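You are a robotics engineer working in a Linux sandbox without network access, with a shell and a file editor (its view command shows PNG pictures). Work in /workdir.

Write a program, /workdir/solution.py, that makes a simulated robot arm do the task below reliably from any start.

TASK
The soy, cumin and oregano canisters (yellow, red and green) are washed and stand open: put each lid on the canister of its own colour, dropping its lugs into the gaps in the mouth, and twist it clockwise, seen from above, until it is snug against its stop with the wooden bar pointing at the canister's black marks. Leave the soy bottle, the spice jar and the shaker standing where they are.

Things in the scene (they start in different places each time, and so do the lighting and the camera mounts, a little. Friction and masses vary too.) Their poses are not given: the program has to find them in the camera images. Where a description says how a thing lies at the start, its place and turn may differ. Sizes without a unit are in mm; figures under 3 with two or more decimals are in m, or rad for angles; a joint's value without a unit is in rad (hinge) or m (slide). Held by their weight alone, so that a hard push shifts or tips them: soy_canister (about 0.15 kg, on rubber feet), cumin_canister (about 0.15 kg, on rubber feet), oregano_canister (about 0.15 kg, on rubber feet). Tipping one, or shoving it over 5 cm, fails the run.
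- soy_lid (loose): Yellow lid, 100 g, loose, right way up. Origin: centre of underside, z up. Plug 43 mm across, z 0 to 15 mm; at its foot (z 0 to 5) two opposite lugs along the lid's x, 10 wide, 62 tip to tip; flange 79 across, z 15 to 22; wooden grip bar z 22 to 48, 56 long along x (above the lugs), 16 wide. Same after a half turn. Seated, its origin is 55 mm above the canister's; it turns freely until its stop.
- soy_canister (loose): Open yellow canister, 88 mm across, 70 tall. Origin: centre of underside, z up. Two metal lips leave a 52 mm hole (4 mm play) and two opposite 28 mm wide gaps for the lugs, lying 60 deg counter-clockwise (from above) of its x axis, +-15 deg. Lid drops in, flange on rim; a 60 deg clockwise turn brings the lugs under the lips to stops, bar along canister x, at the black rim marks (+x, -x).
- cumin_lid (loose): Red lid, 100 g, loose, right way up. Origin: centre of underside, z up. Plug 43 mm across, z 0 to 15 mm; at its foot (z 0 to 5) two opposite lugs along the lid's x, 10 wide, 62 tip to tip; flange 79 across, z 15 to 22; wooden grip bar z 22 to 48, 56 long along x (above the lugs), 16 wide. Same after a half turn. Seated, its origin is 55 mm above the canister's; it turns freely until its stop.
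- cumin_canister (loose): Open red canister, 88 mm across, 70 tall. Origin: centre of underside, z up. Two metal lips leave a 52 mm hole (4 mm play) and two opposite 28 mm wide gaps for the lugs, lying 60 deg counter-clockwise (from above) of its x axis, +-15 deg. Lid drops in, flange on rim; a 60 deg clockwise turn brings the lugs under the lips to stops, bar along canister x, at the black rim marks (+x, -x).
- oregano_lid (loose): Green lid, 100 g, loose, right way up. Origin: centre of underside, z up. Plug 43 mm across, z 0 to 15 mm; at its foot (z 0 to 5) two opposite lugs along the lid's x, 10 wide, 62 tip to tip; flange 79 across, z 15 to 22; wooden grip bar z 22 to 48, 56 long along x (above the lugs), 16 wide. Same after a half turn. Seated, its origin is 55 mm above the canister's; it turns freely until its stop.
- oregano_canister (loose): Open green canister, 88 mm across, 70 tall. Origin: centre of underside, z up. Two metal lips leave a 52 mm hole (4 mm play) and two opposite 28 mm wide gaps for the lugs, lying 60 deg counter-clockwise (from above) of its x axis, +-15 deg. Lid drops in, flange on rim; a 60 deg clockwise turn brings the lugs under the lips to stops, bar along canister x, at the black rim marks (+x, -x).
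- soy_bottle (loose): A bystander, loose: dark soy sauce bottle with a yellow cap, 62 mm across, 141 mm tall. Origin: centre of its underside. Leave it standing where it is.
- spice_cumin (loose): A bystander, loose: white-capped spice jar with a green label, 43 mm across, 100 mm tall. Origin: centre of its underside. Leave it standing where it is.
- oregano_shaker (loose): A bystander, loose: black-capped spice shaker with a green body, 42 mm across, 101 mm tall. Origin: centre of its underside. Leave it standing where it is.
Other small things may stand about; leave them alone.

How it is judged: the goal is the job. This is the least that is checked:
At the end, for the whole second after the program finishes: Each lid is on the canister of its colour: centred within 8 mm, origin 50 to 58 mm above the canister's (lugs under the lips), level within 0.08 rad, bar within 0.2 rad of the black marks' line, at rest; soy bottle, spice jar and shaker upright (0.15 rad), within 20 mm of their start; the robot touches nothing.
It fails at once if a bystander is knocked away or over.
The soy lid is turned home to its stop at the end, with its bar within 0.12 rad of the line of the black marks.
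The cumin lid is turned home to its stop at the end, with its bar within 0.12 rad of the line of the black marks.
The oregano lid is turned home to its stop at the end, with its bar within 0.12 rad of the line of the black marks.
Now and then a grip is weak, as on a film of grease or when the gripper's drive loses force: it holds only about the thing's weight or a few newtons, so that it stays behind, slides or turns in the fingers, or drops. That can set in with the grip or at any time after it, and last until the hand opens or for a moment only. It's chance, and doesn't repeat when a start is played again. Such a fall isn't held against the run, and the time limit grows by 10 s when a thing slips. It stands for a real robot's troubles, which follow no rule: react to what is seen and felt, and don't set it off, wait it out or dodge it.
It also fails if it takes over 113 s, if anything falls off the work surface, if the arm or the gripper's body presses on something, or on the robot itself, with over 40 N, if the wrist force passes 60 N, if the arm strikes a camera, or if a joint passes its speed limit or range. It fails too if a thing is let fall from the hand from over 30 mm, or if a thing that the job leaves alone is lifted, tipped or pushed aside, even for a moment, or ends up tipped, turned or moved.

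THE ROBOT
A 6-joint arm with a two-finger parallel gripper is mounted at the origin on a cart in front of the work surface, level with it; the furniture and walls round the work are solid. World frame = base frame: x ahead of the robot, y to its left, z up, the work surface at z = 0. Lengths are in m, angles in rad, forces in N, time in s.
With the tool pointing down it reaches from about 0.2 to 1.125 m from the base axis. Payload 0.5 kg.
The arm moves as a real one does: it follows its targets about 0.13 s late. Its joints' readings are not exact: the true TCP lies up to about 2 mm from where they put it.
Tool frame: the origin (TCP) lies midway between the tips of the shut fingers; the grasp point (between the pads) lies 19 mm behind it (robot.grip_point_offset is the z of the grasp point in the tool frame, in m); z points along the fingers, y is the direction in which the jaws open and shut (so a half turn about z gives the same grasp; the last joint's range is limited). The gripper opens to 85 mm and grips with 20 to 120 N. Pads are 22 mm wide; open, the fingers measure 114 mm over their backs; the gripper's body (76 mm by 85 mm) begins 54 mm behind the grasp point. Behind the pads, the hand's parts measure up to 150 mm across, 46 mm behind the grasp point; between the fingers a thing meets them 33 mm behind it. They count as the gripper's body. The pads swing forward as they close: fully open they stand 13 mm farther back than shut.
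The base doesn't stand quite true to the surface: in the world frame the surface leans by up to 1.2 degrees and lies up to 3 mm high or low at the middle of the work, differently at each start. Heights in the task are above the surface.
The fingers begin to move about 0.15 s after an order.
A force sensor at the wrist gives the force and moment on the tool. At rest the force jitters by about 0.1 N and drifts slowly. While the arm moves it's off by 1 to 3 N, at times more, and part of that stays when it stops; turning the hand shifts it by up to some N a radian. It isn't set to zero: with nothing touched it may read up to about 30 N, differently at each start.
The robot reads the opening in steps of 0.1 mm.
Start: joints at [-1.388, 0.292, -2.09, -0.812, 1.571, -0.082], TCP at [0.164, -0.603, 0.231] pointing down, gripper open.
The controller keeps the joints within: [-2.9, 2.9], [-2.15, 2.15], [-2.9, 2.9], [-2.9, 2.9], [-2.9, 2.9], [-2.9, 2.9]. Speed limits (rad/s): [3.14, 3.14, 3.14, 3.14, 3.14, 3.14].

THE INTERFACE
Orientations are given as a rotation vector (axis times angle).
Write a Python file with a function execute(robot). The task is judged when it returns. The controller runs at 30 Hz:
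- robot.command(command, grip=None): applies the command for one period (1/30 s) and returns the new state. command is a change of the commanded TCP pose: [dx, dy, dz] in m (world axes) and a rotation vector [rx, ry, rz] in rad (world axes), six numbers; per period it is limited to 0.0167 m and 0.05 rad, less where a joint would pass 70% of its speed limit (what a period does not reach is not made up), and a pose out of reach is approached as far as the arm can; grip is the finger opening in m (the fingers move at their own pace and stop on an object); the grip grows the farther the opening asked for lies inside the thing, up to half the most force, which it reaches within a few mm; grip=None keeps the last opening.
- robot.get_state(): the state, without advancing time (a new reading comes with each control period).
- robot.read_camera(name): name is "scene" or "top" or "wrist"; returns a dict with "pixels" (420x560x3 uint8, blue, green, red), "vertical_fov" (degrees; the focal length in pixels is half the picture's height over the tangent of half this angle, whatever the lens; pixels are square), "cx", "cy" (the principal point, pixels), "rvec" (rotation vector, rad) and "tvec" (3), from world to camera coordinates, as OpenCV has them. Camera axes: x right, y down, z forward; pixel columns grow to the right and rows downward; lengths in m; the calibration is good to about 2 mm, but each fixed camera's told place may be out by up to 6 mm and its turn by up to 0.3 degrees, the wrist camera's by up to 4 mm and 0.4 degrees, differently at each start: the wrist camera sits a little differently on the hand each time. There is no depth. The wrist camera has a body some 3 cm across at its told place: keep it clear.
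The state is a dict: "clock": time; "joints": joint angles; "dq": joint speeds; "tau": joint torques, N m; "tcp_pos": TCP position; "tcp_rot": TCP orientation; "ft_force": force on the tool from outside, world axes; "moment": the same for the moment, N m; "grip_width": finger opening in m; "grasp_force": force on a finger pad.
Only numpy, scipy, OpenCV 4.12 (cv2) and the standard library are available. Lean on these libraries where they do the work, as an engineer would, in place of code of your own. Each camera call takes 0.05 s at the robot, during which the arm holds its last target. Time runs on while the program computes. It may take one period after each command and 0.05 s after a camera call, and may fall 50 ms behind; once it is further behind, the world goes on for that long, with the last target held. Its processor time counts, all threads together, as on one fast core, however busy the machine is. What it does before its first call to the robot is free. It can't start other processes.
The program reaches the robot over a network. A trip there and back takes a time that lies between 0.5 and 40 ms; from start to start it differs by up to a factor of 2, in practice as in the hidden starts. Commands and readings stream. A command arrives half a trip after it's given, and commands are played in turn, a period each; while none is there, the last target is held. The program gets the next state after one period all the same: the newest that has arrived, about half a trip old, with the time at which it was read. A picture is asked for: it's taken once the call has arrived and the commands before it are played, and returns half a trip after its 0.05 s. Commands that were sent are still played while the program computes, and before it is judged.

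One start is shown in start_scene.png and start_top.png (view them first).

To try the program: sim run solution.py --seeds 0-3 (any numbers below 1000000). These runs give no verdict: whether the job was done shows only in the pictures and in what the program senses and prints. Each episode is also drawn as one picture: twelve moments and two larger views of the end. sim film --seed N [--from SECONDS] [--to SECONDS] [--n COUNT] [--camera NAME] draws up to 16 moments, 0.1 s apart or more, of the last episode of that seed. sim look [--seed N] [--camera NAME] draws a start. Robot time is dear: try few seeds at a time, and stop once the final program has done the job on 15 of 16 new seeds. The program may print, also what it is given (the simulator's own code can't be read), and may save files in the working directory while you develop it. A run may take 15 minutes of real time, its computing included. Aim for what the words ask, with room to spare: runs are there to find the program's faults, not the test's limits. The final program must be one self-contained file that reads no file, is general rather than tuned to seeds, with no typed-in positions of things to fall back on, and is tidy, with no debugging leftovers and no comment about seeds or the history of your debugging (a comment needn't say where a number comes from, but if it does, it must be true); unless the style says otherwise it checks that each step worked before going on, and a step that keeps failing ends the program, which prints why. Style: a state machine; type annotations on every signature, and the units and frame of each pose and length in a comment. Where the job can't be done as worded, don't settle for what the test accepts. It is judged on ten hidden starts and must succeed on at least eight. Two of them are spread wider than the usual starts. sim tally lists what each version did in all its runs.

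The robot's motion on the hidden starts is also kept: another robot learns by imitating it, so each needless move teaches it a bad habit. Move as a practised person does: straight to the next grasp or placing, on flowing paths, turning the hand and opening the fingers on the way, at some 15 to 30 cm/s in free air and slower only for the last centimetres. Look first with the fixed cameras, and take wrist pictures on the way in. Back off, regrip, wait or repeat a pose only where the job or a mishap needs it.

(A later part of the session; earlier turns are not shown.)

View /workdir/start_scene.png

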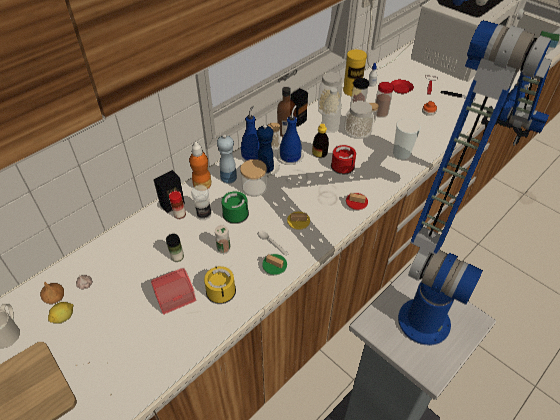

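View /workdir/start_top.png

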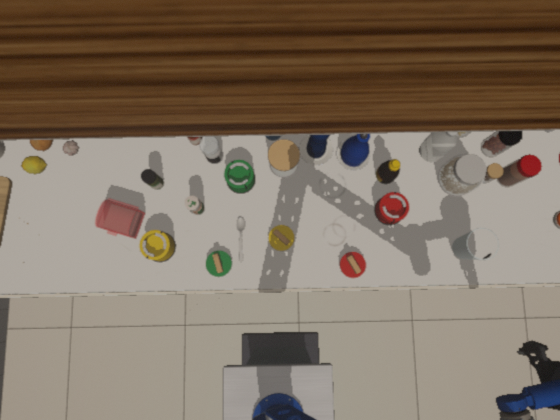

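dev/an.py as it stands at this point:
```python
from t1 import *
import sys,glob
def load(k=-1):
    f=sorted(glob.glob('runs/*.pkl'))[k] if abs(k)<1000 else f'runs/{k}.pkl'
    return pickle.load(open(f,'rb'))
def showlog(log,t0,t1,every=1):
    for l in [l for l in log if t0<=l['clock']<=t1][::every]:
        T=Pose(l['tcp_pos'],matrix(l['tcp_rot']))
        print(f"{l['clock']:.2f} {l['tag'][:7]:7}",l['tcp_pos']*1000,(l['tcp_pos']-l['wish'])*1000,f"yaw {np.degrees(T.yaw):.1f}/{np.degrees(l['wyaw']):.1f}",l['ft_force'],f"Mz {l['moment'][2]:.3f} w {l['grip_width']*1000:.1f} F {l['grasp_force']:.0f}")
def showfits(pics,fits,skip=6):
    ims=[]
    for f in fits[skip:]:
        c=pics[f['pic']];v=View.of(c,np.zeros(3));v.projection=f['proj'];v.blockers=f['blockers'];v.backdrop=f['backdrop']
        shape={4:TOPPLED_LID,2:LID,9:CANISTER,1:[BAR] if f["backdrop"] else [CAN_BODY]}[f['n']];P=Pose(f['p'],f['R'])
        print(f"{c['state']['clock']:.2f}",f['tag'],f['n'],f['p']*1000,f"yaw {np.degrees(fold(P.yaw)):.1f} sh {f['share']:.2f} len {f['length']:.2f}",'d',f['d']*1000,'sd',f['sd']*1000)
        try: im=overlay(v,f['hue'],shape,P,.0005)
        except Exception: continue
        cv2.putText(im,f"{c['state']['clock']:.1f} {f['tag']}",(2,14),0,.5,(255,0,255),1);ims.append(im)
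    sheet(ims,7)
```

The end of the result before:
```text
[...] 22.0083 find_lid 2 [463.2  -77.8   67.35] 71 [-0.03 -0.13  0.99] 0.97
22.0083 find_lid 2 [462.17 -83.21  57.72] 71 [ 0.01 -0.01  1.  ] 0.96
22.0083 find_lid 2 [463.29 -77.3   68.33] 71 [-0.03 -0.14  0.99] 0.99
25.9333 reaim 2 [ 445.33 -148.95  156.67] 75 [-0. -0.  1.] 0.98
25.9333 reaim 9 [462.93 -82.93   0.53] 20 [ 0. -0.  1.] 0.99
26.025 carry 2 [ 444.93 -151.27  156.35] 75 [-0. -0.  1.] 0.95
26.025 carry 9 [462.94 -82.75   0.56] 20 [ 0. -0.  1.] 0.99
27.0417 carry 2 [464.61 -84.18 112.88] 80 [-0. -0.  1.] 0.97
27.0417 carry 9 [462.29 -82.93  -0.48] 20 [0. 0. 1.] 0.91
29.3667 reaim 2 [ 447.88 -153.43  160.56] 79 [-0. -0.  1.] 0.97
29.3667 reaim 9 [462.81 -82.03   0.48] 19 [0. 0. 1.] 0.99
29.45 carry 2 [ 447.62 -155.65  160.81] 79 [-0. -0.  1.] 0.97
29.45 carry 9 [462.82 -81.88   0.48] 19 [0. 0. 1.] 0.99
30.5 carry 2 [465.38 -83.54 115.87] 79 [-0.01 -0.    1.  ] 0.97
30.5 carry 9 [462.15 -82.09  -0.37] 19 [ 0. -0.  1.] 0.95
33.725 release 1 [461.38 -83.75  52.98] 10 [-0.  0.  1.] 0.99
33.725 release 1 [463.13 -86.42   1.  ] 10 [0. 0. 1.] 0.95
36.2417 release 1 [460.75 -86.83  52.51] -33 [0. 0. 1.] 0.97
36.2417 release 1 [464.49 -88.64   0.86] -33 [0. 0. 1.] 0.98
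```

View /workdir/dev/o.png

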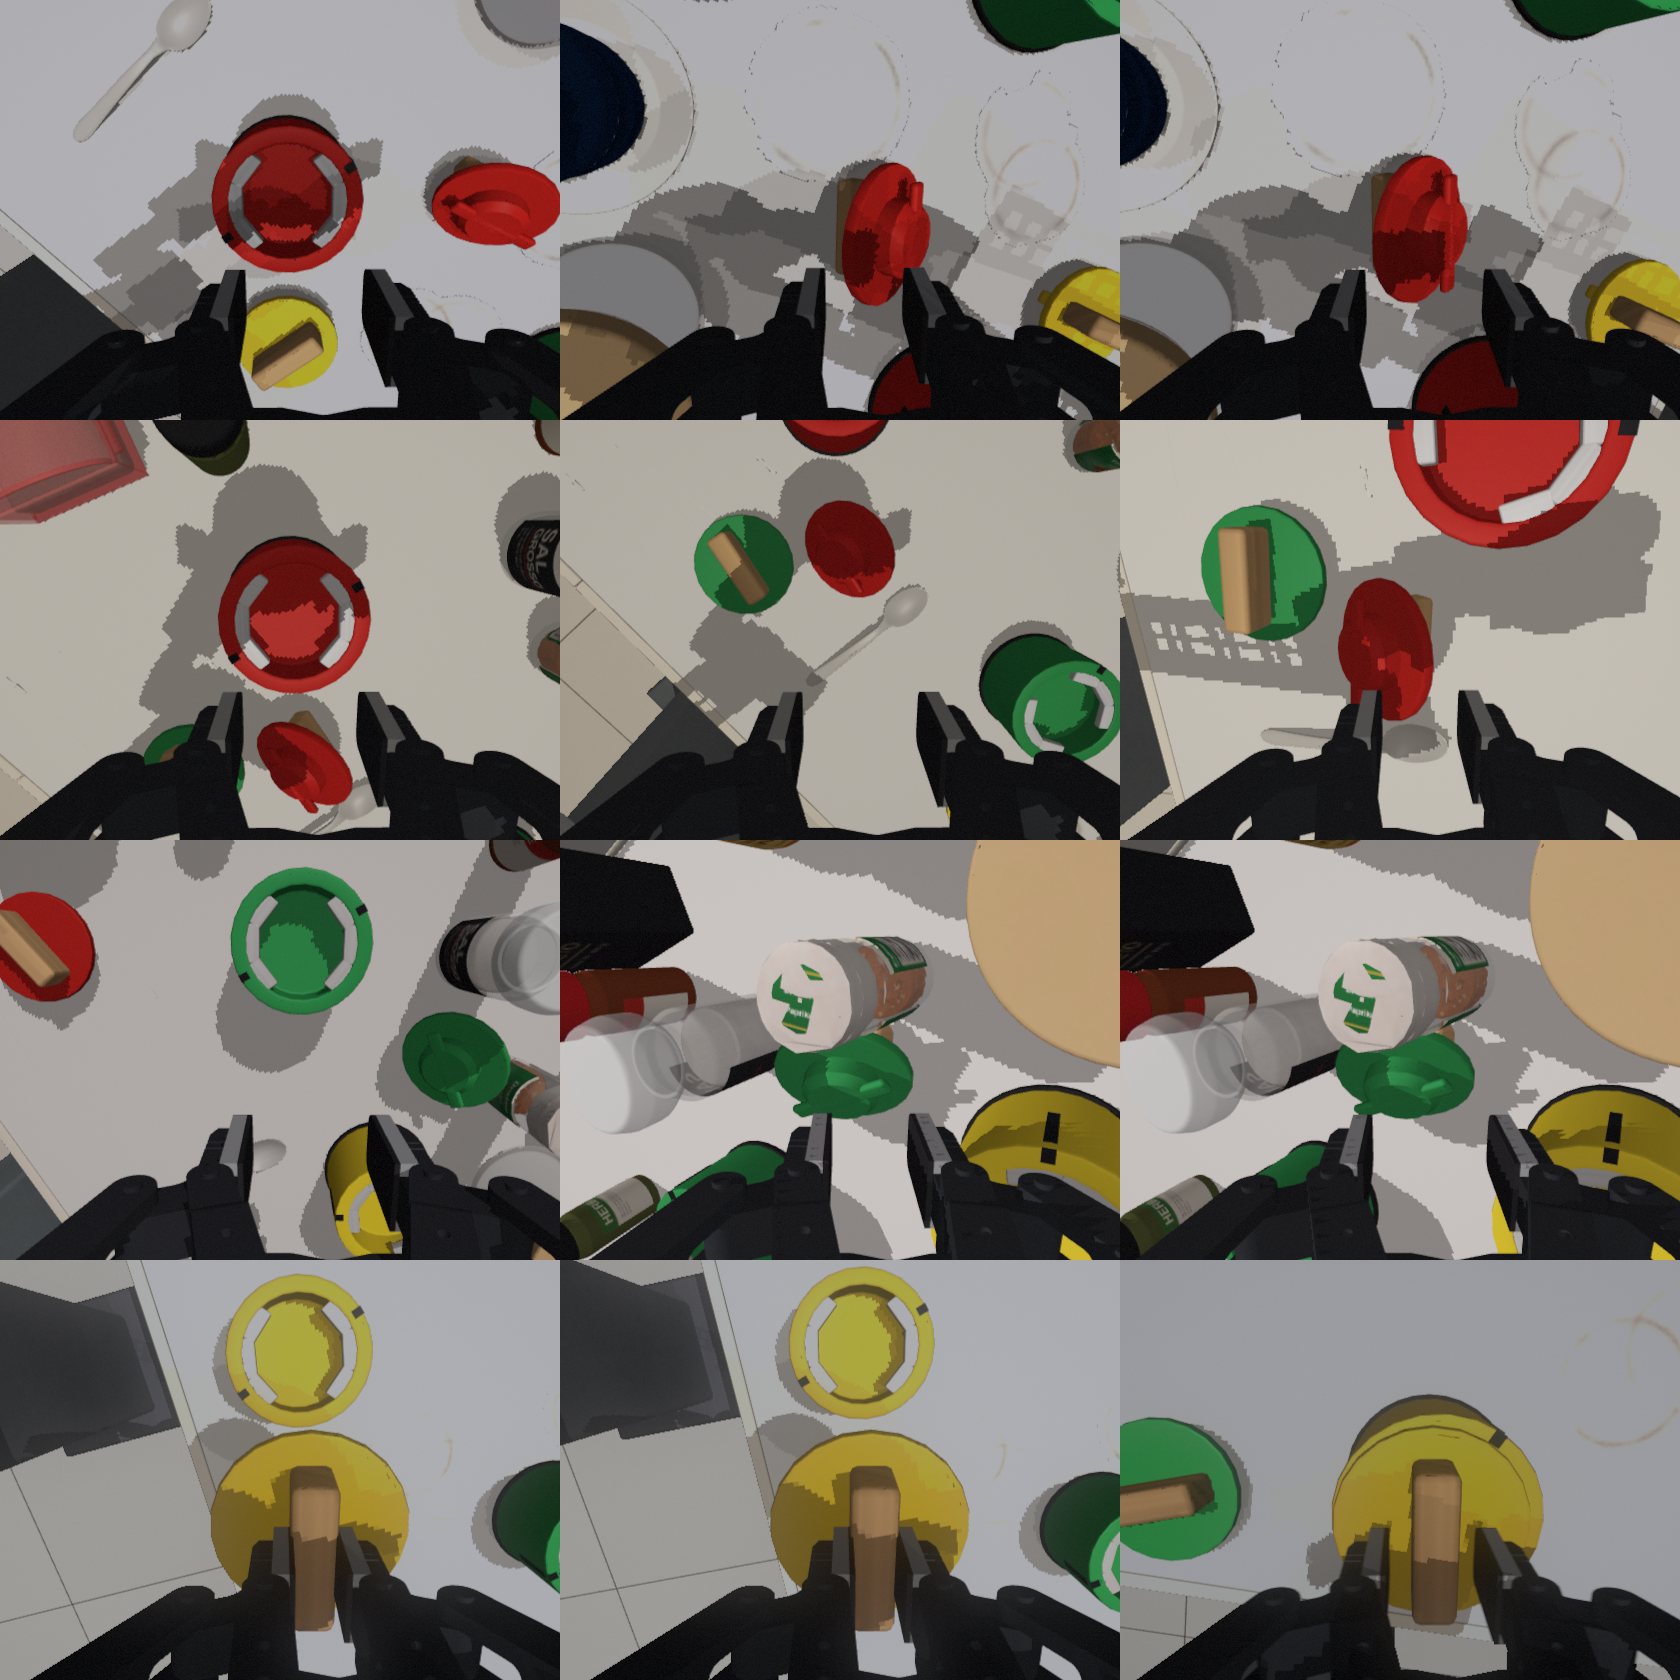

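```bash
cd /workdir/dev; cat > t4.py <<'E'
from an import *
d=pickle.load(open('fix0.pkl','rb'));s=d['state'];T0=Pose(s['tcp_pos'],matrix(s['tcp_rot']))
def campose(c): return Pose(np.array(c['tvec']),matrix(c['rvec'])).inv()
mount=T0.inv()@campose(d['wrist']);R=[];ims=[]
for fn in sorted(glob.glob('runs/*.pkl'))[3:]:
    log,pics,fits=pickle.load(open(fn,'rb'));done=set()
    for f in fits:
        if f['n']==2 and f['tag'] in('carry','reaim') and f['pic'] not in done:
            done.add(f['pic']);c=pics[f['pic']];t=c['state']['clock'];tool=campose(c)@mount.inv()
            t0=max(l['clock'] for l in log if l['tag']=='grasp' and l['clock']<t);weak=any(t0<l['clock']<t and l['grasp_force']<40 for l in log)
            v=View.of(c,np.zeros(3));v.projection=f['proj'];v.blockers=f['blockers'];v.backdrop=f['backdrop'];P=Pose(f['p'],f['R'])
            cov=np.diag(np.square([.004,.004,.008,.004,.3,.02]));B=np.kron(np.eye(2),tool.R)
            e,a,b=refine(v,f['hue'],LID,Estimate(P,B@cov@B.T),P,.0006,(.007,.004,.002,.002,.002))
            h=tool.inv()@e.pose;pitch=np.degrees(h.R[0,2]);sd=np.degrees(np.sqrt((B.T@e.cov@B)[4,4]))
            if weak or abs(pitch)>4: print(fn,round(t,1),weak,f'pitch {pitch:.1f} sd {sd:.1f}',h.p*1000,(tool.inv()@P).p*1000,round(a,2),round(f['share'],2),round(b,2));ims.append(overlay(v,f['hue'],LID,e.pose))
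            if not weak: R.append((pitch,sd,b))
R=np.array(R);print(len(R),R.mean(0),R.std(0),np.percentile(R[:,0],[0,2,50,98,100]));sheet(ims[:28],7)
E
python3 t4.py
```

View /workdir/pics/film_45_9.png

```bash
ls -t /workdir/pics | head -5
```

```text
runs/922077209.pkl 10.1 True pitch -0.8 sd 2.8 [-0.15 -0.02 33.05] [-0.41 -0.05 32.77] 1.0 1.0 0.17
runs/922077209.pkl 10.6 True pitch -1.5 sd 3.3 [ 0.26 -0.01 33.12] [-0.37 -0.01 32.86] 1.0 1.0 0.11
runs/922077209.pkl 18.6 False pitch -4.4 sd 3.2 [ 1.18 -0.01 28.47] [-0.64 -0.11 27.52] 1.0 1.0 0.11
runs/922077638.pkl 6.1 False pitch -4.1 sd 2.7 [ 1.43 -0.2  26.56] [-0.14 -0.18 26.1 ] 1.0 1.0 0.16
runs/922077638.pkl 13.4 False pitch -5.1 sd 2.6 [ 2.56 -0.16 27.24] [ 0.6  -0.13 26.7 ] 1.0 0.98 0.17
runs/922077638.pkl 14.0 False pitch -4.3 sd 3.0 [ 2.13 -0.14 27.03] [ 0.19 -0.13 26.39] 1.0 1.0 0.11
runs/922096853.pkl 6.9 False pitch -4.5 sd 2.8 [ 2.67 -0.13 27.38] [ 1.   -0.12 26.94] 1.0 0.98 0.17
runs/922096853.pkl 12.0 False pitch -4.0 sd 3.0 [ 0.07 -0.43 28.75] [-1.55 -0.41 27.81] 1.0 1.0 0.11
runs/922096853.pkl 19.5 False pitch -4.9 sd 2.8 [ 2.29 -0.26 27.95] [ 0.45 -0.26 27.46] 1.0 0.99 0.17
runs/922096853.pkl 23.4 False pitch -4.4 sd 2.7 [ 2.3  -0.26 28.62] [ 0.62 -0.25 28.32] 1.0 1.0 0.17
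runs/922096853.pkl 23.4 False pitch -4.8 sd 2.7 [ 2.42 -0.28 28.67] [ 0.63 -0.27 28.19] 1.0 1.0 0.17
runs/922096853.pkl 24.2 False pitch -4.6 sd 2.8 [ 2.22 -0.22 28.75] [ 0.37 -0.21 28.01] 1.0 1.0 0.12
runs/922108329.pkl 23.6 False pitch -4.0 sd 3.1 [ 0.77 -0.12 27.81] [-0.84 -0.15 27.36] 1.0 0.99 0.12
runs/922108694.pkl 6.9 False pitch -4.1 sd 3.2 [ 1.35 -0.05 27.64] [-0.43 -0.03 26.82] 1.0 1.0 0.1
runs/922108694.pkl 24.6 True pitch -3.8 sd 2.7 [ 1.39 -0.04 33.31] [-0.01 -0.04 32.61] 1.0 1.0 0.17
runs/922108694.pkl 25.2 True pitch -3.1 sd 3.1 [ 1.01 -0.12 33.16] [-0.29 -0.14 32.79] 1.0 1.0 0.11
runs/922109606.pkl 26.3 False pitch -4.7 sd 2.6 [ 3.73 -0.08 25.89] [ 1.95 -0.07 25.62] 1.0 0.98 0.17
runs/922109606.pkl 26.9 False pitch -4.5 sd 2.8 [ 3.55 -0.05 25.75] [ 1.57 -0.05 25.19] 0.99 1.0 0.11
runs/922113807.pkl 15.9 False pitch -4.4 sd 3.0 [ 1.09 -0.   28.79] [-0.75 -0.04 28.07] 1.0 1.0 0.11
runs/922114546.pkl 6.3 False pitch -4.0 sd 3.3 [ 0.97 -0.09 27.67] [-0.6  -0.15 27.27] 1.0 0.99 0.12
runs/922114546.pkl 6.9 False pitch -4.0 sd 3.3 [ 0.88 -0.1  27.6 ] [-0.79 -0.18 26.85] 1.0 1.0 0.1
runs/922114546.pkl 14.2 False pitch -4.3 sd 3.2 [ 1.59 -0.12 27.42] [-0.26 -0.13 26.49] 1.0 1.0 0.1
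runs/922114546.pkl 21.2 False pitch -5.0 sd 2.8 [ 2.   -0.1  27.33] [ 0.15 -0.08 26.97] 1.0 0.98 0.16
runs/922114546.pkl 21.8 False pitch -4.1 sd 3.3 [ 1.52 -0.15 27.16] [-0.24 -0.21 26.47] 1.0 1.0 0.1
runs/922114876.pkl 14.8 False pitch -4.1 sd 3.0 [ 2.05 -0.01 27.96] [ 0.41  0.   27.68] 1.0 1.0 0.11
runs/922116572.pkl 30.2 False pitch -4.2 sd 3.1 [ 2.64 -0.07 26.75] [ 0.97 -0.13 26.6 ] 1.0 1.0 0.12
runs/922116572.pkl 30.8 False pitch -4.2 sd 3.1 [ 2.79  0.01 26.01] [ 0.94 -0.07 25.47] 0.99 0.99 0.11
runs/922122225.pkl 10.3 False pitch -4.1 sd 2.9 [ 0.89 -0.4  30.14] [-0.84 -0.38 29.43] 1.0 1.0 0.11
runs/922122225.pkl 20.3 False pitch -4.0 sd 3.0 [ 1.75 -0.03 29.37] [ 0.11 -0.08 28.94] 1.0 1.0 0.12
runs/922122225.pkl 20.9 False pitch -5.1 sd 2.7 [ 2.21 -0.07 29.57] [ 0.18 -0.1  28.96] 1.0 1.0 0.12
runs/922122225.pkl 28.4 False pitch -4.5 sd 2.8 [ 1.56 -0.25 26.32] [-0.22 -0.24 25.97] 1.0 0.98 0.15
runs/922122225.pkl 29.0 False pitch -4.1 sd 3.1 [ 1.29 -0.34 26.13] [-0.5  -0.41 25.46] 1.0 1.0 0.11
runs/922124424.pkl 6.4 False pitch -4.6 sd 3.8 [ 0.97 -0.05 23.94] [-1.01 -0.14 24.13] 1.0 0.99 0.11
runs/922124424.pkl 9.2 True pitch -4.4 sd 3.0 [ 1.01 -0.06 28.85] [-0.62 -0.08 27.74] 1.0 1.0 0.16
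runs/922124424.pkl 9.3 True pitch -4.5 sd 2.9 [ 1.03 -0.07 28.89] [-0.67 -0.04 28.23] 1.0 1.0 0.16
runs/922124424.pkl 10.2 True pitch -4.5 sd 3.1 [ 0.98 -0.05 28.88] [-0.95 -0.   28.11] 1.0 1.0 0.11
runs/922151765.pkl 6.5 False pitch -4.1 sd 3.4 [ 2.14 -0.02 28.8 ] [ 0.54 -0.01 28.52] 1.0 0.99 0.13
runs/922151765.pkl 7.3 False pitch -4.5 sd 3.5 [ 2.19 -0.08 29.12] [ 0.09 -0.06 28.29] 1.0 1.0 0.11
runs/922151765.pkl 26.0 False pitch -4.0 sd 3.1 [ 2.8  -0.03 30.17] [ 1.21 -0.02 29.64] 1.0 1.0 0.16
runs/922151765.pkl 26.8 False pitch -4.1 sd 3.4 [ 2.81 -0.04 30.08] [ 0.88 -0.01 29.51] 0.99 0.99 0.11
runs/922159352.pkl 24.5 False pitch -4.1 sd 3.3 [ 2.27 -0.07 29.51] [ 0.44 -0.09 29.01] 1.0 1.0 0.11
runs/922180105.pkl 6.9 False pitch -4.4 sd 2.7 [ 1.63  0.06 30.42] [ 0.04  0.05 29.87] 1.0 1.0 0.17
runs/922189446.pkl 41.2 False pitch -4.1 sd 2.7 [ 1.16 -0.04 32.17] [-0.38 -0.03 31.87] 1.0 0.99 0.17
runs/922189446.pkl 54.9 False pitch -4.7 sd 2.8 [ 1.77 -0.31 29.86] [-0.01 -0.3  29.4 ] 1.0 0.98 0.17
runs/922189446.pkl 55.7 False pitch -4.6 sd 3.0 [ 1.64 -0.3  29.76] [-0.41 -0.24 28.93] 0.97 0.99 0.1
runs/922208285.pkl 7.0 False pitch -4.4 sd 2.7 [ 1.67  0.06 30.39] [ 0.04  0.05 29.84] 1.0 1.0 0.17
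runs/922222105.pkl 20.7 False pitch -4.1 sd 3.0 [ 1.01  0.04 29.6 ] [-0.54  0.04 28.93] 1.0 1.0 0.14
runs/922222105.pkl 25.9 True pitch -8.0 sd 2.5 [ 3.97  0.06 35.44] [ 0.93  0.07 34.69] 1.0 0.98 0.18
runs/922222105.pkl 26.0 True pitch -8.1 sd 2.5 [ 3.99  0.09 35.52] [ 0.9   0.16 35.19] 1.0 0.95 0.18
runs/922222105.pkl 27.0 True pitch -7.7 sd 2.7 [ 3.7   0.11 35.39] [ 0.5  0.2 34.9] 1.0 0.97 0.12
runs/922222105.pkl 29.4 True pitch -7.9 sd 2.5 [ 3.92  0.09 35.5 ] [ 0.92  0.14 35.04] 1.0 0.97 0.18
runs/922222105.pkl 29.4 True pitch -8.0 sd 2.5 [ 3.97  0.08 35.49] [ 0.92  0.15 35.08] 1.0 0.97 0.18
runs/922222105.pkl 30.5 True pitch -7.8 sd 2.6 [ 3.75  0.1  35.33] [ 0.64  0.21 34.97] 1.0 0.97 0.12
137 [-3.36  3.02  0.13] [0.89 0.32 0.03] [-5.1  -4.89 -3.46 -1.39 -1.09]
```

```text
The path /workdir/pics/film_45_9.png does not exist. Please provide a valid path.
```

```text
film_44_11.png
film_44_10.png
film_44_9.png
film_41_7.png
part_1_9.png
```

```bash
cd /workdir; cat dev/part1.py
```

```bash
cd /workdir; head -c 29000 dev/part2.py
```

```bash
cd /workdir; tail -c +29001 dev/part2.py; cat dev/tail.py dev/hook.py; sim tally
```

```text
"""Put three bayonet lids on the canisters of their colour and twist them home.

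Units are m, rad, N and s throughout.  Frames:
  world     the robot's base: x ahead, y left, z up.
  tool      origin at the TCP, z along the fingers, y across the jaws; the wrist camera is on +x.
  lid       origin at the centre of the underside, z up, x along the bar and the lugs.
  canister  origin at the centre of the underside, z up, x through the black marks.
A "yaw" is the direction of a frame's x axis, counter-clockwise about world z.
"""
from __future__ import annotations

import itertools
from dataclasses import dataclass, field, replace
from enum import Enum, auto
from typing import Any, Callable, Sequence

import cv2
import numpy as np
from scipy.ndimage import grey_closing
from scipy.spatial.transform import Rotation

Array = np.ndarray

# ------------------------------------------------------------------ the things (m, own frames)
CAN_RADIUS = 0.044
CAN_HEIGHT = 0.070
FLANGE_RADIUS = 0.0395
FLANGE_Z = (0.015, 0.022)
BAR_HALF = (0.028, 0.008)        # half length and half width
BAR_TOP = 0.048
LUG_REACH = 0.031
SEAT_Z = 0.055                   # origin of a seated lid, canister frame
GAP_YAW = np.radians(60)         # the gaps in the mouth, canister frame
HUES = {"soy": np.radians(82), "cumin": np.radians(30), "oregano": np.radians(164)}  # see paint_map


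# ------------------------------------------------------------------ geometry
@dataclass(frozen=True)
class Pose:
    """A frame within a parent frame: origin p (m) and axes R."""
    p: Array
    R: Array

    def __matmul__(self, other: Pose) -> Pose:
        return Pose(self.apply(other.p), self.R @ other.R)

    def inv(self) -> Pose:
        return Pose(-self.R.T @ self.p, self.R.T)

    def apply(self, points: Array) -> Array:
        """Points (m) of this frame, in the parent frame."""
        return points @ self.R.T + self.p

    def moved(self, step: Array) -> Pose:
        """Shifted by step[:3] (m) and turned about its origin by step[3:] (rad), in parent axes."""
        return Pose(self.p + step[:3], matrix(step[3:]) @ self.R)

    def step_to(self, other: Pose) -> Array:
        """The step that `moved` needs to reach the other pose."""
        return np.r_[other.p - self.p, Rotation.from_matrix(other.R @ self.R.T).as_rotvec()]

    def raised(self, dz: float) -> Pose:
        """Shifted by dz (m) along the parent's z."""
        return Pose(self.p + (0.0, 0.0, dz), self.R)

    @property
    def yaw(self) -> float:
        return float(np.arctan2(self.R[1, 0], self.R[0, 0]))

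    @property
    def tilt(self) -> float:
        """Angle (rad) between this frame's z and the parent's."""
        return float(np.arccos(np.clip(self.R[2, 2], -1.0, 1.0)))


def matrix(rotvec: Sequence[float]) -> Array:
    return cv2.Rodrigues(np.array(rotvec, float))[0]


def level(p: Sequence[float], yaw: float) -> Pose:
    """An upright frame at p (m) with the given yaw (rad), both in the parent frame."""
    return Pose(np.array(p, float), matrix((0.0, 0.0, yaw)))


def fold(angle: float) -> float:
    """An angle (rad) between two-ended things, brought within a quarter turn of zero."""
    return (angle + np.pi / 2) % np.pi - np.pi / 2


# ------------------------------------------------------------------ shapes for the cameras
@dataclass(frozen=True)
class Part:
    """A convex solid: its vertices (m, the thing's frame), and whether it has the thing's colour."""
    vertices: Array
    painted: bool


Shape = Sequence[Part]           # drawn in order, later parts over earlier ones


def arc(radius: float, z: float, angles: Array) -> Array:
    """Points on a level circle (radius and z in m, angles in rad)."""
    return np.c_[radius * np.cos(angles), radius * np.sin(angles), np.full(len(angles), z)]


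def box(xs: Sequence[float], ys: Sequence[float], zs: Sequence[float]) -> Array:
    """Corners of the box between the given bounds (m)."""
    return np.array(list(itertools.product(xs, ys, zs)))


def cylinder(radius: float, zs: Sequence[float]) -> Array:
    """Vertices of an upright cylinder between the heights zs (m)."""
    return np.vstack([arc(radius, z, np.linspace(0, 2 * np.pi, 40, endpoint=False)) for z in zs])


def make_bar() -> Part:
    """The wooden bar with its rounded edges (m, lid frame)."""
    (x, y), r = BAR_HALF, 0.0012
    return Part(np.vstack([box((-x, x), (r - y, y - r), (FLANGE_Z[1], BAR_TOP - r)),
                           box((r - x, x - r), (-y, y), (FLANGE_Z[1], BAR_TOP - r)),
                           box((r - x, x - r), (r - y, y - r), (BAR_TOP,))]), False)


def make_lips() -> list[Part]:
    """The two lips, of three straight pieces each (m, canister frame)."""
    top, under = CAN_HEIGHT - 0.0005, CAN_HEIGHT - 0.005
    piece = np.vstack([box((0.026,), (-0.010, 0.010), (top, under)),
                       box((0.032,), (-0.010, 0.010), (under,)),
                       arc(0.035, top, np.linspace(-0.29, 0.29, 4))])
    return [Part(level((0, 0, 0), np.radians(centre + side)).apply(piece), False)
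            for centre in (-30, 150) for side in (-38, 0, 38)]


def make_marks() -> list[Part]:
    """The black marks where they cross the rim (m, canister frame)."""
    return [Part(box((s * 0.0392, s * 0.0448), (-0.0022, 0.0022), (CAN_HEIGHT,)), False) for s in (-1, 1)]


CAN_BODY = Part(cylinder(CAN_RADIUS - 0.0002, (0.004, CAN_HEIGHT - 0.0005)), True)
FLANGE = Part(cylinder(FLANGE_RADIUS - 0.0002, (FLANGE_Z[0] + 0.0005, FLANGE_Z[1] - 0.0005)), True)
BAR = make_bar()
LID: Shape = [FLANGE, BAR]
PLUG = Part(cylinder(0.0215, (0.0, FLANGE_Z[0])), True)
LUGS = Part(box((-LUG_REACH, LUG_REACH), (-0.005, 0.005), (0.0, 0.005)), True)
# A lid that has fallen bar down leans on an edge of the bar and on the flange.  The toppled frame has
# its origin on the counter under the flange's centre, x along the bar and y towards the raised side.
TOPPLED = Pose(np.array([0.0, -0.0118, 0.0418]), matrix((np.radians(-141), 0, 0)))   # the lid in that frame
TOPPLED_LID: Shape = [Part(TOPPLED.apply(part.vertices), part.painted) for part in (BAR, FLANGE, PLUG, LUGS)]
CANISTER: Shape = [CAN_BODY, *make_lips(), *make_marks()]


def pad_setback(opening: float) -> float:
    """How far (m) the pads have swung back from the TCP at an opening (m)."""
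    return 0.013 * (opening / 0.085) ** 2


def hand_solids(opening: float) -> list[Array]:
    """Convex solids (m, tool frame) that enclose the fingers and their links at an opening (m)."""
    solids = []
    for side in (-1, 1):
        y = side * opening / 2
        back = pad_setback(opening)
        solids.append(box((-0.011, 0.011), (y, y + side * 0.009), (-back, -back - 0.040)))
        solids.append(np.vstack([box((-0.009, 0.009), (y, y + side * 0.015), (-back - 0.012,)),
                                 box((-0.015, 0.015), (y, y + side * 0.020), (-back - 0.040,))]))
        solids.append(np.vstack([box((-0.018, 0.018), (y, y + side * 0.030), (-back - 0.044,)),
                                 box((-0.018, 0.018), (side * 0.005, side * 0.075), (-0.085,))]))
    return solids


# ------------------------------------------------------------------ vision
@dataclass
class View:
    """A white-balanced picture with its projection from the world, and what blocks the sight."""
    pixels: Array
    projection: Array            # 3x4, world (m) to pixels
    blockers: list[Array] = field(default_factory=list)  # convex solids (m, world) in front of the thing
    backdrop: list[Array] = field(default_factory=list)  # convex solids of its colour behind it
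    blur: Array = field(default_factory=lambda: np.zeros(3))  # m, world: doubt in the place of a moving camera

    @classmethod
    def of(cls, shot: dict[str, Any], shift: Array) -> View:
        """From a camera's answer; shift (m, world) corrects the camera's told place."""
        pixels = shot["pixels"]
        focal = pixels.shape[0] / 2 / np.tan(np.radians(shot["vertical_fov"]) / 2)
        lens = np.array([[focal, 0, shot["cx"]], [0, focal, shot["cy"]], [0, 0, 1]])
        R = matrix(shot["rvec"])
        some = pixels[::12, ::12].reshape(-1, 3).astype(np.float32)
        pale = some[some.min(1) >= np.percentile(some.min(1), 80)]
        white = np.median(pale, axis=0)
        balanced = cv2.transform(pixels, np.diag(white.mean() / white))
        return cls(balanced, lens @ np.c_[R, np.ravel(shot["tvec"]) - R @ shift])


def project(projection: Array, points: Array) -> Array:
    """Pixels of points given in m."""
    q = points @ projection[:, :3].T + projection[:, 3]
    return q[:, :2] / q[:, 2:]


def paint_map(pixels: Array, hue: float) -> Array:
    """How strongly each pixel has the hue (rad, in the plane of r-g and r+g-2b), lit or shaded."""
    b, g, r = cv2.split(pixels.astype(np.float32))
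    light = (b + g + r) / 3 + 12
    u, v = (r - g) / (light * 2 ** 0.5), (r + g - 2 * b) / (light * 6 ** 0.5)
    c, s = float(np.cos(hue)), float(np.sin(hue))
    return np.maximum(u * c + v * s - np.abs(v * c - u * s), 0)


def fill_hull(canvas: Array, points: Array, value: float) -> None:
    hull = cv2.convexHull(np.round(np.clip(points, -4000, 4000) * 16).astype(np.int32))
    cv2.fillConvexPoly(canvas, hull, value, shift=4)


class Patch:
    """The paint of one hue in a view, mapped on to a level square of the world."""

    def __init__(self, view: View, hue: float, centre: Array, half: float, cell: float) -> None:
        """The square is about centre (m, world), half (m) to each side, in cells of cell (m)."""
        self.cell = cell
        self.size = (int(2 * half / cell),) * 2
        self.to_world = np.array([[cell, 0, centre[0] - half], [0, cell, centre[1] - half], [0, 0, centre[2]]])
        to_picture = view.projection @ np.vstack([self.to_world, (0, 0, 1)])
        self.projection = np.linalg.solve(to_picture, view.projection)   # world (m) to cells
        flags = cv2.INTER_LINEAR | cv2.WARP_INVERSE_MAP
        self.paint = paint_map(cv2.warpPerspective(view.pixels, to_picture, self.size, flags=flags), hue)
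        seen = cv2.warpPerspective(np.ones(view.pixels.shape[:2], np.uint8), to_picture, self.size, flags=flags)
        for solid in view.blockers:
            fill_hull(seen, project(self.projection, solid), 0)
        self.seen = np.float32(cv2.erode(seen, np.ones((3, 3), np.uint8)))
        self.backdrop = np.zeros(self.size, np.float32)
        for solid in view.backdrop:
            fill_hull(self.backdrop, project(self.projection, solid), 1.0)

    def draw(self, shape: Shape, pose: Pose, canvas: Array) -> Array:
        """A copy of the canvas with the shape drawn at a pose (world): 1 for paint, 0 for other parts."""
        canvas = canvas.copy()
        for part in shape:
            fill_hull(canvas, project(self.projection, pose.apply(part.vertices)), float(part.painted))
        return canvas

    def match(self, shape: Shape, pose: Pose, reach: float, in_sight: float = 0.55) -> tuple[float, Pose]:
        """The best correlation within reach (m) of a pose (world), and the shifted pose that has it.

        At least the share in_sight of the shape's paint must be in sight.
        """
        n = int(reach / self.cell)
        drawn = self.draw(shape, pose, np.full(self.size, -1, np.float32))[n:-n, n:-n]
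        painted, body = np.float32(drawn > 0), np.float32(drawn >= 0)
        border = cv2.dilate(body, np.ones((3, 3), np.uint8), iterations=int(0.008 / self.cell)) - body

        def total(image: Array, template: Array) -> Array:
            return cv2.matchTemplate(image * self.seen, template, cv2.TM_CCORR)

        def overall(image: Array) -> Array:
            return total(image, body) + total(image * (1 - self.backdrop), border)

        ones = np.ones_like(self.paint)
        count, sum_paint, sum_drawn = overall(ones) + 1, overall(self.paint), total(ones, painted)
        spread = (overall(self.paint ** 2) - sum_paint ** 2 / count) * (sum_drawn - sum_drawn ** 2 / count)
        score = total(self.paint, painted) - sum_paint * sum_drawn / count
        score /= np.sqrt(np.maximum(spread, 0) + (0.02 * count) ** 2)
        score[sum_drawn < in_sight * painted.sum()] = 0
        _, best, _, (col, row) = cv2.minMaxLoc(score)
        return best, Pose(pose.p + np.array([col - n, row - n, 0]) * self.cell, pose.R)

    def outline(self, shape: Shape, pose: Pose) -> tuple[Array, Array]:
        """Visible points (m, the shape's frame) where paint ends, and the directions out of the paint."""
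        points, normals = [], []
        for part in shape:
            flat = project(self.projection, pose.apply(part.vertices))
            ring = cv2.convexHull(np.float32(flat), returnPoints=False).ravel()
            nxt = np.roll(ring, -1)
            along = flat[nxt] - flat[ring]
            length = np.linalg.norm(along, axis=1) + 1e-9
            ends = np.cumsum(length)
            at = np.arange(0.0007 / self.cell, ends[-1], 0.0015 / self.cell)
            k = np.searchsorted(ends, at)
            rest = ((ends[k] - at) / length[k])[:, None]
            points.append(part.vertices[ring[k]] * rest + part.vertices[nxt[k]] * (1 - rest))
            normals.append(along[k, ::-1] / length[k, None] * ((1, -1) if part.painted else (-1, 1)))
        points, normals = np.vstack(points), np.vstack(normals)
        flat = project(self.projection, pose.apply(points))
        sides = np.array([-0.002, -0.001, 0.001, 0.002]) / self.cell
        drawn = sample(self.draw(shape, pose, self.backdrop), flat, normals, sides)
        keep = (drawn[:, :2].min(1) > 0.5) & (drawn[:, 2:].max(1) < 0.5)
        keep &= sample(self.seen, flat, normals, sides).min(1) > 0.99
        return points[keep], normals[keep]


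def sample(image: Array, points: Array, normals: Array, offsets: Array) -> Array:
    """The image along each point's normal (all in pixels): one row for each point."""
    at = np.float32(points[:, None] + offsets[:, None] * normals[:, None])
    return cv2.remap(image, at, None, cv2.INTER_LINEAR)


def find_edges(image: Array, points: Array, normals: Array, reach: float) -> tuple[Array, Array]:
    """Distance (pixels) along each normal to the steepest fall within reach, and the size of the fall."""
    offsets = np.arange(-np.ceil(reach) - 2, np.ceil(reach) + 2.1, 0.5)
    profile = sample(image, points, normals, offsets)
    fall = cv2.GaussianBlur(profile[:, :-4] - profile[:, 4:], (5, 1), 1.0)
    offsets, rows = offsets[2:-2], np.arange(len(points))
    k = 1 + np.argmax(fall[:, 1:-1] * (1 - 0.4 * (offsets[1:-1] / offsets[-1]) ** 2), axis=1)
    a, b, c = fall[rows, k - 1], fall[rows, k], fall[rows, k + 1]
    return offsets[k] + 0.5 * np.clip((c - a) / np.maximum(2 * (2 * b - a - c), 1e-6), -1, 1), b


def fit_step(projection: Array, pose: Pose, points: Array, normals: Array, misses: Array,
             weights: Array, prior: Pose, prior_info: Array) -> tuple[Pose, Array]:
    """One Gauss-Newton step that moves points (m, in pose's frame) by misses (pixels) along normals."""
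    flat = project(projection, pose.apply(points))
    slopes = np.column_stack([((project(projection, pose.moved(step).apply(points)) - flat) * normals).sum(1)
                              for step in 1e-5 * np.eye(6)]) / 1e-5
    info = slopes.T @ (slopes * weights[:, None]) + prior_info
    return pose.moved(np.linalg.solve(info, slopes.T @ (misses * weights) + prior_info @ pose.step_to(prior))), info


@dataclass(frozen=True)
class Estimate:
    """A pose with the covariance of its error (m and rad, in the parent's axes)."""
    pose: Pose
    cov: Array

    @classmethod
    def of(cls, pose: Pose, xy: float, z: float, tilt: float, yaw: float) -> Estimate:
        """From standard deviations: xy and z in m, tilt and yaw in rad."""
        return cls(pose, np.diag(np.square([xy, xy, z, tilt, tilt, yaw])))

    def smeared(self, blur: Array) -> Estimate:
        """With the doubt that a camera's blur (m, parent's axes) brings: mostly along it."""
        along, across = np.r_[blur, 0, 0, 0], 0.5 * np.linalg.norm(blur) * np.array([1, 1, 1, 0, 0, 10])
        return Estimate(self.pose, self.cov + np.outer(along, along) + np.diag(across ** 2))

    def loosened(self, xy: float, z: float, yaw: float) -> Estimate:
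        """With further standard deviations (m, m, rad) added."""
        return Estimate(self.pose, self.cov + Estimate.of(self.pose, xy, z, 0.0, yaw).cov)


def refine(view: View, hue: float, shape: Shape, prior: Estimate, start: Pose,
           cell: float, reaches: Sequence[float]) -> tuple[Estimate, float, float]:
    """Fit the shape's outline to the picture, from start (world), seeking edges within reaches (m).

    Returns the estimate, the share of the outline that lies on an edge, and that share's length (m).
    """
    patch = Patch(view, hue, start.apply(shape[-1].vertices.mean(0) * (0, 0, 1)), 0.075, cell)
    pose, prior_info = start, np.linalg.inv(prior.cov)
    for reach in reaches:
        points, normals = patch.outline(shape, pose)
        if len(points) < 20:
            return prior, 0.0, 0.0
        misses, falls = find_edges(patch.paint, project(patch.projection, pose.apply(points)), normals, reach / cell)
        strength = np.clip(falls / max(0.6 * np.percentile(falls, 80), 0.05), 0, 1) ** 2
        weights = strength / (1 + (misses * cell / (0.35 * reach)) ** 2) ** 2 / 2.0 ** 2
        pose, info = fit_step(patch.projection, pose, points, normals, misses, weights, prior.pose, prior_info)
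    on_edge = (np.abs(misses) < 2) & (strength > 0.06)
    return Estimate(pose, np.linalg.inv(info)), float(on_edge.mean()), 0.0015 * float(on_edge.sum())


def best_fit(view: View, hue: float, shape: Shape, starts: Sequence[Estimate], least: float) -> Estimate | None:
    """The best of the fits from rough starts (world) that have at least `least` (m) of outline on edges.

    A later start must do clearly better than an earlier one.
    """
    best, to_beat = None, 0.8
    for start in starts:
        fit, share, length = refine(view, hue, shape, start, start.pose, 0.0006,
                                    (0.009, 0.007, 0.005, 0.004, 0.003, 0.002, 0.002))
        if share > to_beat and length > least:
            best, to_beat = fit, share + 0.02
        if to_beat > 1.0:
            break
    return best


def search(view: View, hue: float, shape: Shape, centre: Array, half: float,
           heights: Sequence[float], yaw_range: float = np.pi) -> list[tuple[float, Pose]]:
    """Level poses (world) of a shape within half (m) of centre (m, world), with scores, best first.

    The heights (m, world) are those at which its origin may be; it looks the same after yaw_range (rad).
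    """
    top = shape[0].vertices[:, 2].max()
    found = []
    for z in heights:
        wide = Patch(view, hue, np.r_[centre[:2], z + top], half, 0.004)
        paint = wide.paint * wide.seen
        blobs = cv2.GaussianBlur(paint, (0, 0), 5) - cv2.GaussianBlur(paint, (0, 0), 12)
        peaks = np.argwhere((blobs == cv2.dilate(blobs, np.ones((9, 9), np.uint8))) & (blobs > 0.03))
        for row, col in sorted(peaks, key=lambda peak: -blobs[tuple(peak)])[:5]:
            spot = wide.to_world @ (col, row, 1)
            patch = Patch(view, hue, spot, 0.09, 0.003)
            trials = [level((*spot[:2], z), yaw) for yaw in np.arange(0, yaw_range, np.pi / 9)]
            found.append(max((patch.match(shape, pose, 0.033) for pose in trials), key=lambda hit: hit[0]))
    return sorted(found, key=lambda hit: -hit[0])


def sharpen(view: View, hue: float, shape: Shape, rough: Pose) -> Pose:
    """A pose (world) from `search`, matched again in finer steps of place and yaw."""
    patch = Patch(view, hue, rough.p + (0, 0, shape[0].vertices[:, 2].max()), 0.072, 0.0012)
    trials = [level(rough.p, rough.yaw + turn) for turn in np.radians(np.arange(-15, 16, 2.5))]
    return max((patch.match(shape, pose, 0.005) for pose in trials), key=lambda hit: hit[0])[1]


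def find_mark(view: View, hue: float, canister: Pose) -> float | None:
    """The angle (rad, canister frame) of the black mark on the +x half of the rim, if it shows."""
    patch = Patch(view, hue, canister.p + (0, 0, CAN_HEIGHT), 0.055, 0.0006)
    angles = np.radians(np.arange(-80, 80.1, 0.5))
    rings = np.float32([project(patch.projection, canister.apply(arc(radius, CAN_HEIGHT, angles)))
                        for radius in (0.041, 0.042)])
    paint = cv2.remap(patch.paint, rings, None, cv2.INTER_LINEAR).mean(0)
    seen = cv2.remap(patch.seen, rings, None, cv2.INTER_LINEAR).min(0)
    around = grey_closing(paint, size=25)
    dip = np.where(seen > 0.99, 1 - paint / (around + 0.03), 0.0) * (around > 0.4 * np.median(around))
    k = int(np.argmax(np.convolve(dip, np.ones(11), "same")))
    near = slice(max(k - 10, 0), k + 11)
    if np.mean(dip[max(k - 3, 0):k + 4]) < 0.5:
        return None
    return float(np.average(angles[near], weights=dip[near] ** 2))


def wrist_camera_shift(shot: dict[str, Any], tool: Pose, opening: float) -> Array:
    """The wrist camera's true place less its told place (m, tool frame), from the open fingertips."""
    view = View.of(shot, np.zeros(3))
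    grey = cv2.cvtColor(view.pixels, cv2.COLOR_BGR2GRAY).astype(np.float32)
    dark = np.clip((0.9 - grey / np.percentile(grey, 75)) / 0.3, 0, 1)
    tip_x, tip_z = 0.0084, -0.0138                    # the tips' visible corner, tool frame
    points, outward = [], []
    for side in (-1, 1):
        y = side * opening / 2
        points += [(x, y, tip_z) for x in np.linspace(-0.005, 0.004, 12)]
        points += [(tip_x, y + side * d, tip_z) for d in np.linspace(0.002, 0.005, 8)]
        outward += [(side * -1.0, 0.0)] * 12 + [(0.0, -1.0)] * 8
    points, normals = np.array(points), np.array(outward)
    prior = Estimate.of(tool, 0.004, 0.004, 1e-5, 1e-5)
    pose = tool
    for reach in (18, 12, 6, 3, 3):
        misses, falls = find_edges(dark, project(view.projection, pose.apply(points)), normals, reach)
        weights = np.clip(falls, 0, 1) ** 2 / (1 + (misses / (0.5 * reach)) ** 2)
        pose, _ = fit_step(view.projection, pose, points, normals, misses, weights, tool, np.linalg.inv(prior.cov))
    return tool.R.T @ (tool.p - pose.p)
```

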